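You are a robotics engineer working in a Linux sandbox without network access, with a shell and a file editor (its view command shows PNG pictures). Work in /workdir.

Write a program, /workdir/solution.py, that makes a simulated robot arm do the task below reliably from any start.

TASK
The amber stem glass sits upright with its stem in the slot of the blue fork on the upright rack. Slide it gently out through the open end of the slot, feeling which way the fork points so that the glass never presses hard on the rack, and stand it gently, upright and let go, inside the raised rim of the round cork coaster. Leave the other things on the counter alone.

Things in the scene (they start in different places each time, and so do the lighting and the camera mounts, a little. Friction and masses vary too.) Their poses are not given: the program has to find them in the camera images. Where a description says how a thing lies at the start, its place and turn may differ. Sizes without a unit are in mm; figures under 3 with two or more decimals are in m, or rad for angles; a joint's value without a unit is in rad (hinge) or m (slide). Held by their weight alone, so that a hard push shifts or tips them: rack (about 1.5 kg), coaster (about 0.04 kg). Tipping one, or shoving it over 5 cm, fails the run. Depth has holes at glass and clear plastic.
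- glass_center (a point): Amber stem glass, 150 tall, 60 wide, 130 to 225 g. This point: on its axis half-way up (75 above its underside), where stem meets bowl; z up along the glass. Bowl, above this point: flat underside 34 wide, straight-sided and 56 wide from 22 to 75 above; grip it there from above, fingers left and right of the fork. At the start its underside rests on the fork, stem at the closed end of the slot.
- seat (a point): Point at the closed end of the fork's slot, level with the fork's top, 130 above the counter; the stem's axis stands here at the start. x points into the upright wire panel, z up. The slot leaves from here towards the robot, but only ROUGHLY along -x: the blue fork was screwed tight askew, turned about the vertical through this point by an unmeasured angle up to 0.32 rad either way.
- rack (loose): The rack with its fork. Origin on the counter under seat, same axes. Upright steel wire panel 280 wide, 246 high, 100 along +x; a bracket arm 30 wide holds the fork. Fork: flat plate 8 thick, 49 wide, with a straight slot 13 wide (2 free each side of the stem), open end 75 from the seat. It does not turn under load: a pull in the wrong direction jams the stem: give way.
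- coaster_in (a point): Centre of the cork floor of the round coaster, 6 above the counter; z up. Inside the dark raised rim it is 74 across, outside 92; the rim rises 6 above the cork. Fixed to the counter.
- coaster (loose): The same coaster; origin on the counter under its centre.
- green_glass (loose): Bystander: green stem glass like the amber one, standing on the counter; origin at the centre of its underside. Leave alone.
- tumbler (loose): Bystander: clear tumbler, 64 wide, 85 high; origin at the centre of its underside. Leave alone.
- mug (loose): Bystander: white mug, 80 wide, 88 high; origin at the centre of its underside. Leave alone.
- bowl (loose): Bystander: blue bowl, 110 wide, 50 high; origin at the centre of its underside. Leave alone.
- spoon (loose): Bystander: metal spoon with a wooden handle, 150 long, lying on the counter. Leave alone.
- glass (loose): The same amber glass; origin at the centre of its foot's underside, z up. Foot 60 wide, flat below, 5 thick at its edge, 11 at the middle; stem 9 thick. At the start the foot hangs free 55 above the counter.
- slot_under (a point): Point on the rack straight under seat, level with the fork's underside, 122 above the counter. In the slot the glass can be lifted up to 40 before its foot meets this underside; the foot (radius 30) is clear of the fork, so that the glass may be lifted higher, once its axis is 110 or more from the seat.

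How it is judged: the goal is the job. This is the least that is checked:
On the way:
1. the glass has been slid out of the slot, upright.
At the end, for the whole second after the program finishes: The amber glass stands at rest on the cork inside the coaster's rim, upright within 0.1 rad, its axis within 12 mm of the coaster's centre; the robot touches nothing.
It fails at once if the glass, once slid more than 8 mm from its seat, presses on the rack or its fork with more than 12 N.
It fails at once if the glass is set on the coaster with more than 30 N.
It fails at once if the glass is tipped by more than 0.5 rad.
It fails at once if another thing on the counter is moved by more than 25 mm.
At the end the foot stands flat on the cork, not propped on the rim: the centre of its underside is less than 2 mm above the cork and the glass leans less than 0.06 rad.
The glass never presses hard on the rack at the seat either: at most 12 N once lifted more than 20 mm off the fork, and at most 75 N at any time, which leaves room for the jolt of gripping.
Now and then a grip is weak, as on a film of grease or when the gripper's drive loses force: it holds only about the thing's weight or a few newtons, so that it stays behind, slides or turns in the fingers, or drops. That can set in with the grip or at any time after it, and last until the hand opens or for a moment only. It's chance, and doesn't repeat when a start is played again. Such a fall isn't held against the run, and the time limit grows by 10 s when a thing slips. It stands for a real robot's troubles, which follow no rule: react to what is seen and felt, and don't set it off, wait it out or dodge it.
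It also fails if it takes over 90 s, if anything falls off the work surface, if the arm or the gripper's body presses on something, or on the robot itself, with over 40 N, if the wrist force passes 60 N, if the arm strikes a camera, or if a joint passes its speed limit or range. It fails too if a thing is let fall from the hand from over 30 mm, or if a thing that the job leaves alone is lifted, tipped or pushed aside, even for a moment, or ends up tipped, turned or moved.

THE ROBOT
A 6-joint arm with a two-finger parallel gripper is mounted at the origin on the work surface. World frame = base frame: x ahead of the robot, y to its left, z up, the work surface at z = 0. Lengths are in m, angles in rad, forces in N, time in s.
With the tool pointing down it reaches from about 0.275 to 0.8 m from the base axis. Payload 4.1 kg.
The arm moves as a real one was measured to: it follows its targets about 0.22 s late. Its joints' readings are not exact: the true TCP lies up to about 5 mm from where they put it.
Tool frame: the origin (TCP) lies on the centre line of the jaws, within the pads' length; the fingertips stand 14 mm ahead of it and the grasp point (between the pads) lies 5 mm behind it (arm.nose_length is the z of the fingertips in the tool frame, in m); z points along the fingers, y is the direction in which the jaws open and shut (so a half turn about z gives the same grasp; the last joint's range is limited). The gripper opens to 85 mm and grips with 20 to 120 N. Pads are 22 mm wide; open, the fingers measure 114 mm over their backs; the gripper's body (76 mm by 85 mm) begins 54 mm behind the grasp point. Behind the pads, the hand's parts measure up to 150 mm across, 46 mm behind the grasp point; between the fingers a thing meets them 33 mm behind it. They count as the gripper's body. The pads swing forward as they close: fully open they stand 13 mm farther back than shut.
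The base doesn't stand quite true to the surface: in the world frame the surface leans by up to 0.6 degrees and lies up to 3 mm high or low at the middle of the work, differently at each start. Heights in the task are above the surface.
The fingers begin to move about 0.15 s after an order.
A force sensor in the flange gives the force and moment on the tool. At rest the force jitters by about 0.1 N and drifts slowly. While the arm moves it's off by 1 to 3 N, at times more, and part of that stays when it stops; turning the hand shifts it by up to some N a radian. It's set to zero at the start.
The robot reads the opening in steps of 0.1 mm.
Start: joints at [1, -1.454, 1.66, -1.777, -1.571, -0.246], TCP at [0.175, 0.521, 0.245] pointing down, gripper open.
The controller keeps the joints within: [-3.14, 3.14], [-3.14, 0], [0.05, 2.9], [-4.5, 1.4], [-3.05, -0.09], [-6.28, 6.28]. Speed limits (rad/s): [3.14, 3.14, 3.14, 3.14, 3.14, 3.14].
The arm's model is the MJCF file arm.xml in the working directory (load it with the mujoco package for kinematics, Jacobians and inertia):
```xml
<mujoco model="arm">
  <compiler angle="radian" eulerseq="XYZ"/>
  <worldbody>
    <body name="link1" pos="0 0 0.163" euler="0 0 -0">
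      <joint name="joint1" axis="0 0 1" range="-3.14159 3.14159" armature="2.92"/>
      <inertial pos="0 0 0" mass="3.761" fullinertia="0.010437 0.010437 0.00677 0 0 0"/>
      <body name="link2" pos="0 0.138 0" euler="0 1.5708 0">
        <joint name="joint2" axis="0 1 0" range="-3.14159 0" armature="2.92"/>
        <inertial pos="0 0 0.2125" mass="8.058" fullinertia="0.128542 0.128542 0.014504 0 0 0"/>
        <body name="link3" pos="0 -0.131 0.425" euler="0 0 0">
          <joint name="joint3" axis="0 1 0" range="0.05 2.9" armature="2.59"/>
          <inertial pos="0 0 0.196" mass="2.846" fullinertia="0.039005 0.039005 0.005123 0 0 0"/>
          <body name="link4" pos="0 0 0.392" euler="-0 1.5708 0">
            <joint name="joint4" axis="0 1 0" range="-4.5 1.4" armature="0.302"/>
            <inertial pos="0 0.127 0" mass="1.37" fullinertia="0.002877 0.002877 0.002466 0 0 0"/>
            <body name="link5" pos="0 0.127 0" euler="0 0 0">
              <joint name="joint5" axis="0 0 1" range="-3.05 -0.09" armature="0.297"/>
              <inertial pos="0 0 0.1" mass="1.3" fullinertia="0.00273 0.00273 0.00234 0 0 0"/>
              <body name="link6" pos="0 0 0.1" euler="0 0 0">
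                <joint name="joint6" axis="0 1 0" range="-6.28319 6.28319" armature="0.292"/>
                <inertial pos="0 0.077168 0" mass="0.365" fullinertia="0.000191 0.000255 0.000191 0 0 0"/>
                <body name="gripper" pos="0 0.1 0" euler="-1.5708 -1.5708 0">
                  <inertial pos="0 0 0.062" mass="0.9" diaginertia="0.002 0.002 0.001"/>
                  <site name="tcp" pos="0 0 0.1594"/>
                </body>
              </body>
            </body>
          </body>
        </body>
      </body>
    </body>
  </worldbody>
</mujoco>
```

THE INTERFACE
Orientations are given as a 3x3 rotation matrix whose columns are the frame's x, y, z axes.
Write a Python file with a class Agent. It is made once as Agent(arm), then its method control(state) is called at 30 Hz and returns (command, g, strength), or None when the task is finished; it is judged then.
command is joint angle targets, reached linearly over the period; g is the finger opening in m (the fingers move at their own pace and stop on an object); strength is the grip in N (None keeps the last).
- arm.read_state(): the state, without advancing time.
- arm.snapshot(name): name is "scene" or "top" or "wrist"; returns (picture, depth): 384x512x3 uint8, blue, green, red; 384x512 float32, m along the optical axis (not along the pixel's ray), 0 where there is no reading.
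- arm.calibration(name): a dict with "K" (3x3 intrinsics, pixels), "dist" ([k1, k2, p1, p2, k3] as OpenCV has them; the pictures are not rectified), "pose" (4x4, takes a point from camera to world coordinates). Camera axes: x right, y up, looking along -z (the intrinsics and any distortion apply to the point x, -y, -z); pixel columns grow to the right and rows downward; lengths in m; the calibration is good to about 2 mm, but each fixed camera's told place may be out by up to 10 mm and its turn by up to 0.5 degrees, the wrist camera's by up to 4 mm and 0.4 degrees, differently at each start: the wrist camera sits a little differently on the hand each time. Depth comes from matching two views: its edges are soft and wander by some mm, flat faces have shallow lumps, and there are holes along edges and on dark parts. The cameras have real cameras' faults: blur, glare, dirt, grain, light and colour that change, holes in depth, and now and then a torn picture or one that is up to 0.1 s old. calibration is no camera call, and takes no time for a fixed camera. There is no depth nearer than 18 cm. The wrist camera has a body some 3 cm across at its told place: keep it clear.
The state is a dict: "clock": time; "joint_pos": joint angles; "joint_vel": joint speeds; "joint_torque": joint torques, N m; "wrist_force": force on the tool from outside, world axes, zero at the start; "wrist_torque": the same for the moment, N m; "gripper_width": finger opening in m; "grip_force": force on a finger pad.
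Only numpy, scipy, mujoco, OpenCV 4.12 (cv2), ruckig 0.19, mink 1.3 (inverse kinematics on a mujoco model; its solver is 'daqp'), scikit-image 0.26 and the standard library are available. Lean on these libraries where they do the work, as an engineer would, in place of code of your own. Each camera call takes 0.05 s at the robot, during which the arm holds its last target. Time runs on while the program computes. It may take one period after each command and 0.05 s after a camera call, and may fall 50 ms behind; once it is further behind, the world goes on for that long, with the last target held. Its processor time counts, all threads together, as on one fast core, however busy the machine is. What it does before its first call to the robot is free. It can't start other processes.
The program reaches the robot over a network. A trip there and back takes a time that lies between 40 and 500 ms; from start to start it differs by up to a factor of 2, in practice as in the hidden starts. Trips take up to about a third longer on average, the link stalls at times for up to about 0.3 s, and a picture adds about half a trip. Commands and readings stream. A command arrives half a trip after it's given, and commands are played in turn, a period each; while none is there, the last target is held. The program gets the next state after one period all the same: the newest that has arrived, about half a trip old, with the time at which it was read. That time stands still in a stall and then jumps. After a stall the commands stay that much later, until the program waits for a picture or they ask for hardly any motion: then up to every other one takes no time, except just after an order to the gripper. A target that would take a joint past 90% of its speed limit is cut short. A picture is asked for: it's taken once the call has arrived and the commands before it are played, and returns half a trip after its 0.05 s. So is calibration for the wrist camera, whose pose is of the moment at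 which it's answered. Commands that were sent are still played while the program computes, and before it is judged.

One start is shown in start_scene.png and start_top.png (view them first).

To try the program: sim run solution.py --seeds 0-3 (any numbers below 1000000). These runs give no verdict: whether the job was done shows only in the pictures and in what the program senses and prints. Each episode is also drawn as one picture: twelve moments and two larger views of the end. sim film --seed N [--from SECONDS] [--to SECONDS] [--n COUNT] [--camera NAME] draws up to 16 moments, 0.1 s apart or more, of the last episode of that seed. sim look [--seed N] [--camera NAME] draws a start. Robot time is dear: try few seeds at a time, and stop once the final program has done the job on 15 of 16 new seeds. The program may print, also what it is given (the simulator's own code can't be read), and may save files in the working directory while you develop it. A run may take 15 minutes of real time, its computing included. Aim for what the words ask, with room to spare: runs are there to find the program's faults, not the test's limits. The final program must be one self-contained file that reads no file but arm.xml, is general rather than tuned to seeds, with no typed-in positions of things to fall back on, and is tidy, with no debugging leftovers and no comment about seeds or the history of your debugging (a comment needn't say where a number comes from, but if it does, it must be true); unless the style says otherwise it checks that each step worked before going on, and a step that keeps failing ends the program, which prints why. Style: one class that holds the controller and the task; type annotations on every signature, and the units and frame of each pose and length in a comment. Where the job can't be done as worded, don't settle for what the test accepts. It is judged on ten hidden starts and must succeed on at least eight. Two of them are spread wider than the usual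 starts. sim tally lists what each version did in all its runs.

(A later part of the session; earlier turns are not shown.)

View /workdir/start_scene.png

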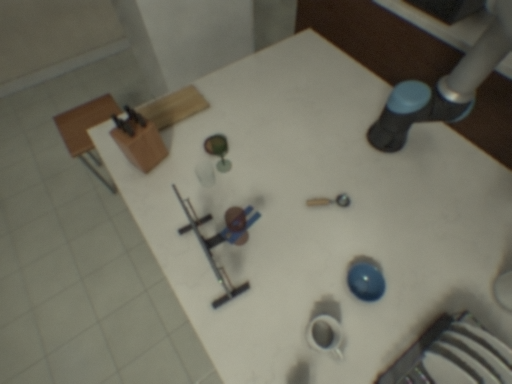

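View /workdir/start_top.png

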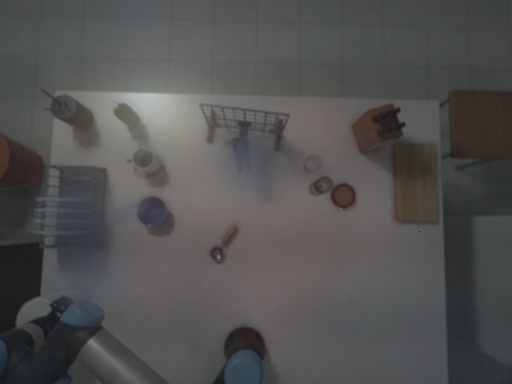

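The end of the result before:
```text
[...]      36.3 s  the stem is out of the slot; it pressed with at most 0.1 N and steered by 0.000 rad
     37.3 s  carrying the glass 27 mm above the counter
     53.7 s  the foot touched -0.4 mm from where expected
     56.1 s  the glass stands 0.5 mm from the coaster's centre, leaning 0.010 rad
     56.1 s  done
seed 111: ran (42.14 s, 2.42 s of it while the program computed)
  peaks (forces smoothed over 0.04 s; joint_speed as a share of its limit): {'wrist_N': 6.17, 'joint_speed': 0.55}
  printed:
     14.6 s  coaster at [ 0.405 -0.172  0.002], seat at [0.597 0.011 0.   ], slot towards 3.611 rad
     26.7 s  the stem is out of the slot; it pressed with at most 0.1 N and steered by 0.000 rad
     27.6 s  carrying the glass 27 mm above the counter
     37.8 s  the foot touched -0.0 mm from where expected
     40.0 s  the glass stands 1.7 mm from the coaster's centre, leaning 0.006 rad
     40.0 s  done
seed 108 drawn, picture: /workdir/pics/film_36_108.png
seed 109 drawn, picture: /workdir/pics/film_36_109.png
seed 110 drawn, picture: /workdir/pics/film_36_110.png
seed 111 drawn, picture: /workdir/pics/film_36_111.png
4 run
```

```bash
cd /workdir; sim run solution.py --seeds 112-115; sim tally; python - <<'E'
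import cv2,glob,numpy as np
T=[]
for s in range(100,116):
    im=cv2.imread(glob.glob(f'pics/film_*_{s}.png')[0]);a=im[:225,:300];b=im[450:675,900:];w=cv2.resize(im[780:1020,170:410],(225,225))
    t=np.hstack([w,cv2.addWeighted(a,.5,b,.5,0)]);cv2.putText(t,str(s),(2,20),0,.6,(0,255,255),2);T.append(t)
cv2.imwrite('m.png',np.vstack([np.hstack(T[i:i+4]) for i in range(0,16,4)]))
E
```

View /workdir/m.png

```text
seed 112: ran (44.54 s, 3.09 s of it while the program computed)
  peaks (forces smoothed over 0.04 s; joint_speed as a share of its limit): {'wrist_N': 5.38, 'joint_speed': 0.55}
  printed:
     14.1 s  coaster at [ 0.485 -0.171 -0.002], seat at [ 0.686  0.037 -0.004], slot towards 2.800 rad
     26.7 s  the stem is out of the slot; it pressed with at most 0.1 N and steered by 0.000 rad
     27.7 s  carrying the glass 27 mm above the counter
     40.5 s  the foot touched -0.3 mm from where expected
     42.6 s  the glass stands 0.7 mm from the coaster's centre, leaning 0.016 rad
     42.6 s  done
seed 113: ran (49.41 s, 3.28 s of it while the program computed)
  peaks (forces smoothed over 0.04 s; joint_speed as a share of its limit): {'wrist_N': 4.63, 'joint_speed': 0.55}
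  printed:
     14.9 s  coaster at [ 0.539 -0.3   -0.001], seat at [ 0.532 -0.007 -0.   ], slot towards 2.791 rad
     27.1 s  the stem is out of the slot; it pressed with at most 0.3 N and steered by 0.000 rad
     28.1 s  carrying the glass 27 mm above the counter
     45.0 s  the foot touched -0.7 mm from where expected
     47.2 s  the glass stands 2.8 mm from the coaster's centre, leaning 0.010 rad
     47.2 s  done
seed 114: ran (46.58 s, 2.61 s of it while the program computed)
  peaks (forces smoothed over 0.04 s; joint_speed as a share of its limit): {'wrist_N': 4.55, 'joint_speed': 0.55}
  printed:
     15.2 s  coaster at [ 0.504 -0.29  -0.004], seat at [ 0.543  0.109 -0.006], slot towards 3.062 rad
     27.4 s  the stem is out of the slot; it pressed with at most 0.2 N and steered by 0.000 rad
     28.4 s  carrying the glass 27 mm above the counter
     42.9 s  the foot touched +0.0 mm from where expected
     45.0 s  the glass stands 0.6 mm from the coaster's centre, leaning 0.015 rad
     45.0 s  done
seed 115: ran (45.23 s, 2.54 s of it while the program computed)
  peaks (forces smoothed over 0.04 s; joint_speed as a share of its limit): {'wrist_N': 6.88, 'joint_speed': 0.55}
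  printed:
     13.3 s  coaster at [ 0.418 -0.253 -0.005], seat at [ 0.631  0.059 -0.007], slot towards 3.087 rad
     25.9 s  the stem is out of the slot; it pressed with at most 0.2 N and steered by 0.000 rad
     26.8 s  carrying the glass 27 mm above the counter
     41.5 s  the foot touched +0.5 mm from where expected
     43.6 s  the glass stands 1.9 mm from the coaster's centre, leaning 0.007 rad
     43.6 s  done
seed 112 drawn, picture: /workdir/pics/film_40_112.png
seed 113 drawn, picture: /workdir/pics/film_40_113.png
seed 114 drawn, picture: /workdir/pics/film_40_114.png
seed 115 drawn, picture: /workdir/pics/film_40_115.png
4 run
versions 1-3: 7 runs
version 4, dbg.py: 4 runs, on seeds 7-10; peak wrist force 8 N, highest fall 0 mm, largest shift of a thing to be left alone 0 mm
version 5, dbg_skew.py: 1 runs, on seeds 11; peak wrist force 9 N, highest fall 0 mm, largest shift of a thing to be left alone 0 mm
version 6, dbg_slot.py: 1 runs, on seeds 12; peak wrist force 46 N, highest fall 4 mm, largest shift of a thing to be left alone 0 mm
version 7, dbg_carry.py: 1 runs, on seeds 13; peak wrist force 7 N, highest fall 13 mm, largest shift of a thing to be left alone 0 mm
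version 8, dbg_slot.py: 1 runs, on seeds 12; peak wrist force 5 N, highest fall 2 mm, largest shift of a thing to be left alone 0 mm
version 9, dbg_exit.py: 1 runs, on seeds 14; peak wrist force 3 N, highest fall 49 mm, largest shift of a thing to be left alone 0 mm
version 10, dbg_rim.py: 1 runs, on seeds 15; peak wrist force 3 N, highest fall 6 mm, largest shift of a thing to be left alone 0 mm
version 11, dbg_rim.py: 2 runs, on seeds 15-16; peak wrist force 8 N, highest fall 8 mm, largest shift of a thing to be left alone 0 mm
version 12, dbg_skew.py: 1 runs, on seeds 17; peak wrist force 6 N, highest fall 0 mm, largest shift of a thing to be left alone 0 mm
version 13, dbg_rim.py: 2 runs, on seeds 15-16; peak wrist force 10 N, highest fall 9 mm, largest shift of a thing to be left alone 0 mm
version 14, dbg_rim.py: 2 runs, on seeds 15-16; peak wrist force 10 N, highest fall 10 mm, largest shift of a thing to be left alone 0 mm
version 15, solution.py as it stands: 16 runs, on seeds 100-115; peak wrist force 8 N, highest fall 1 mm, largest shift of a thing to be left alone 0 mm
```

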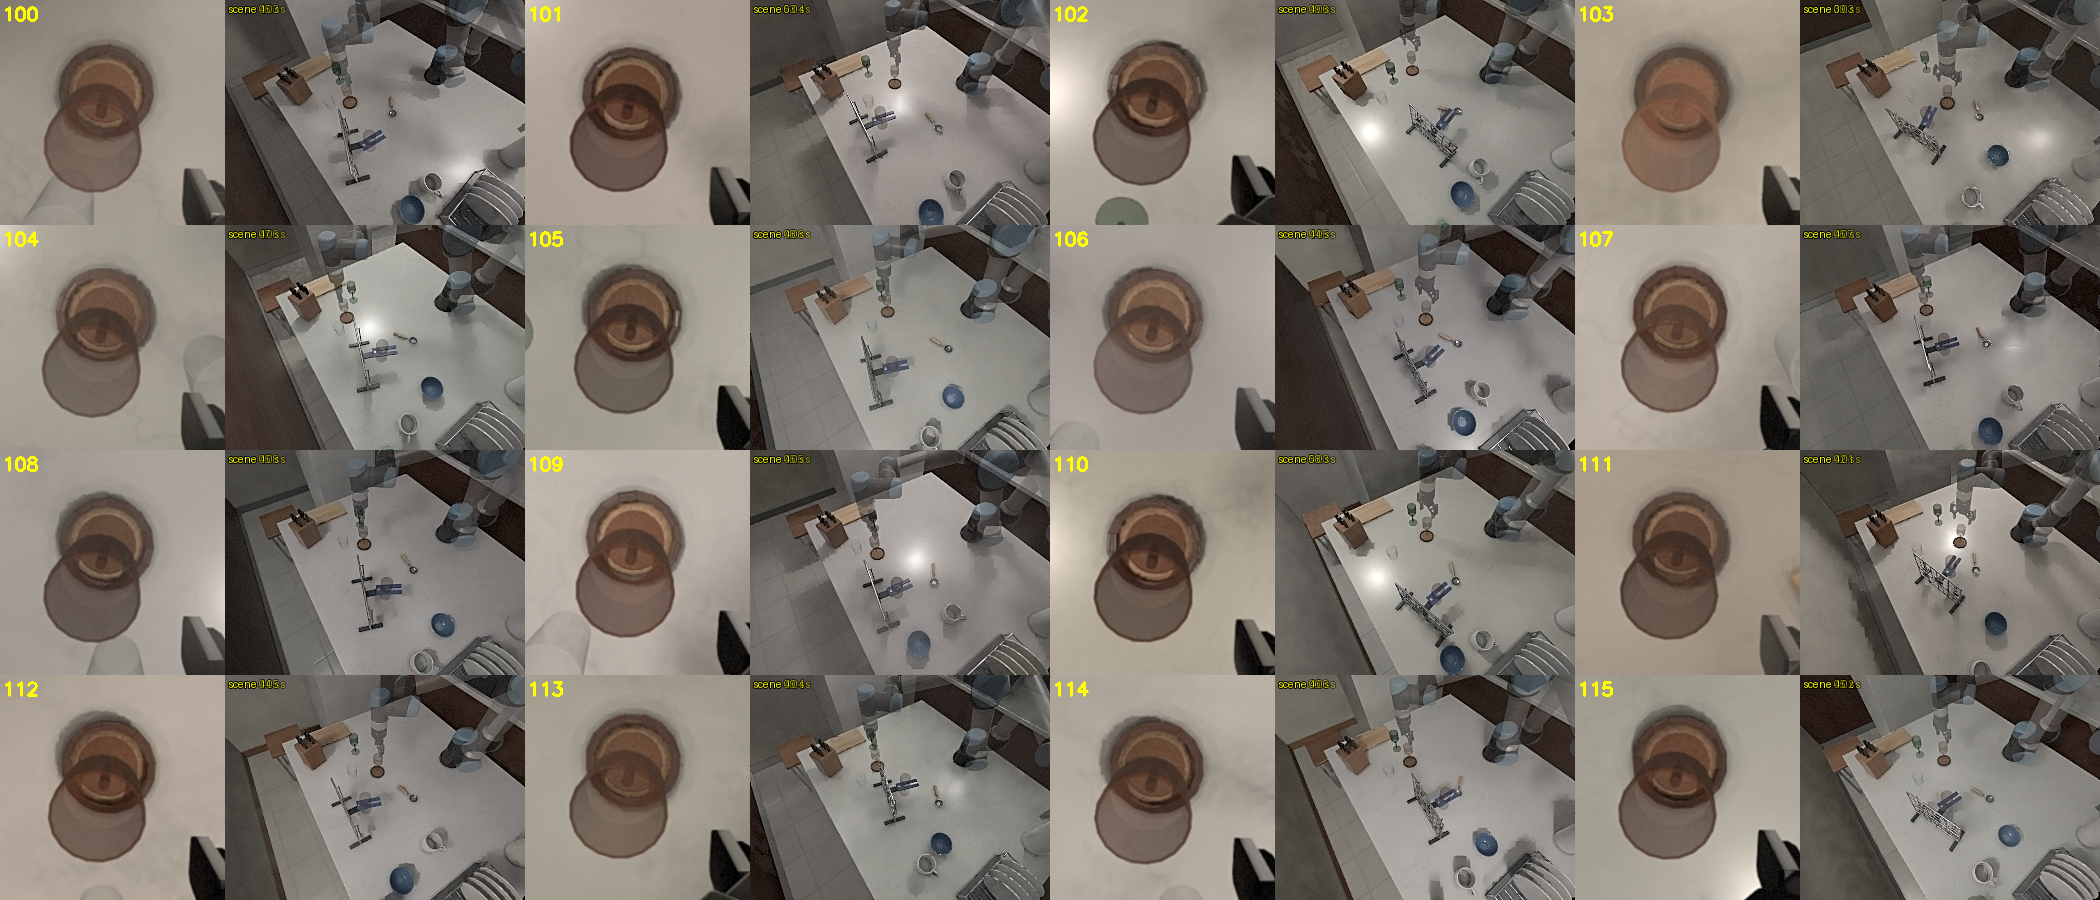

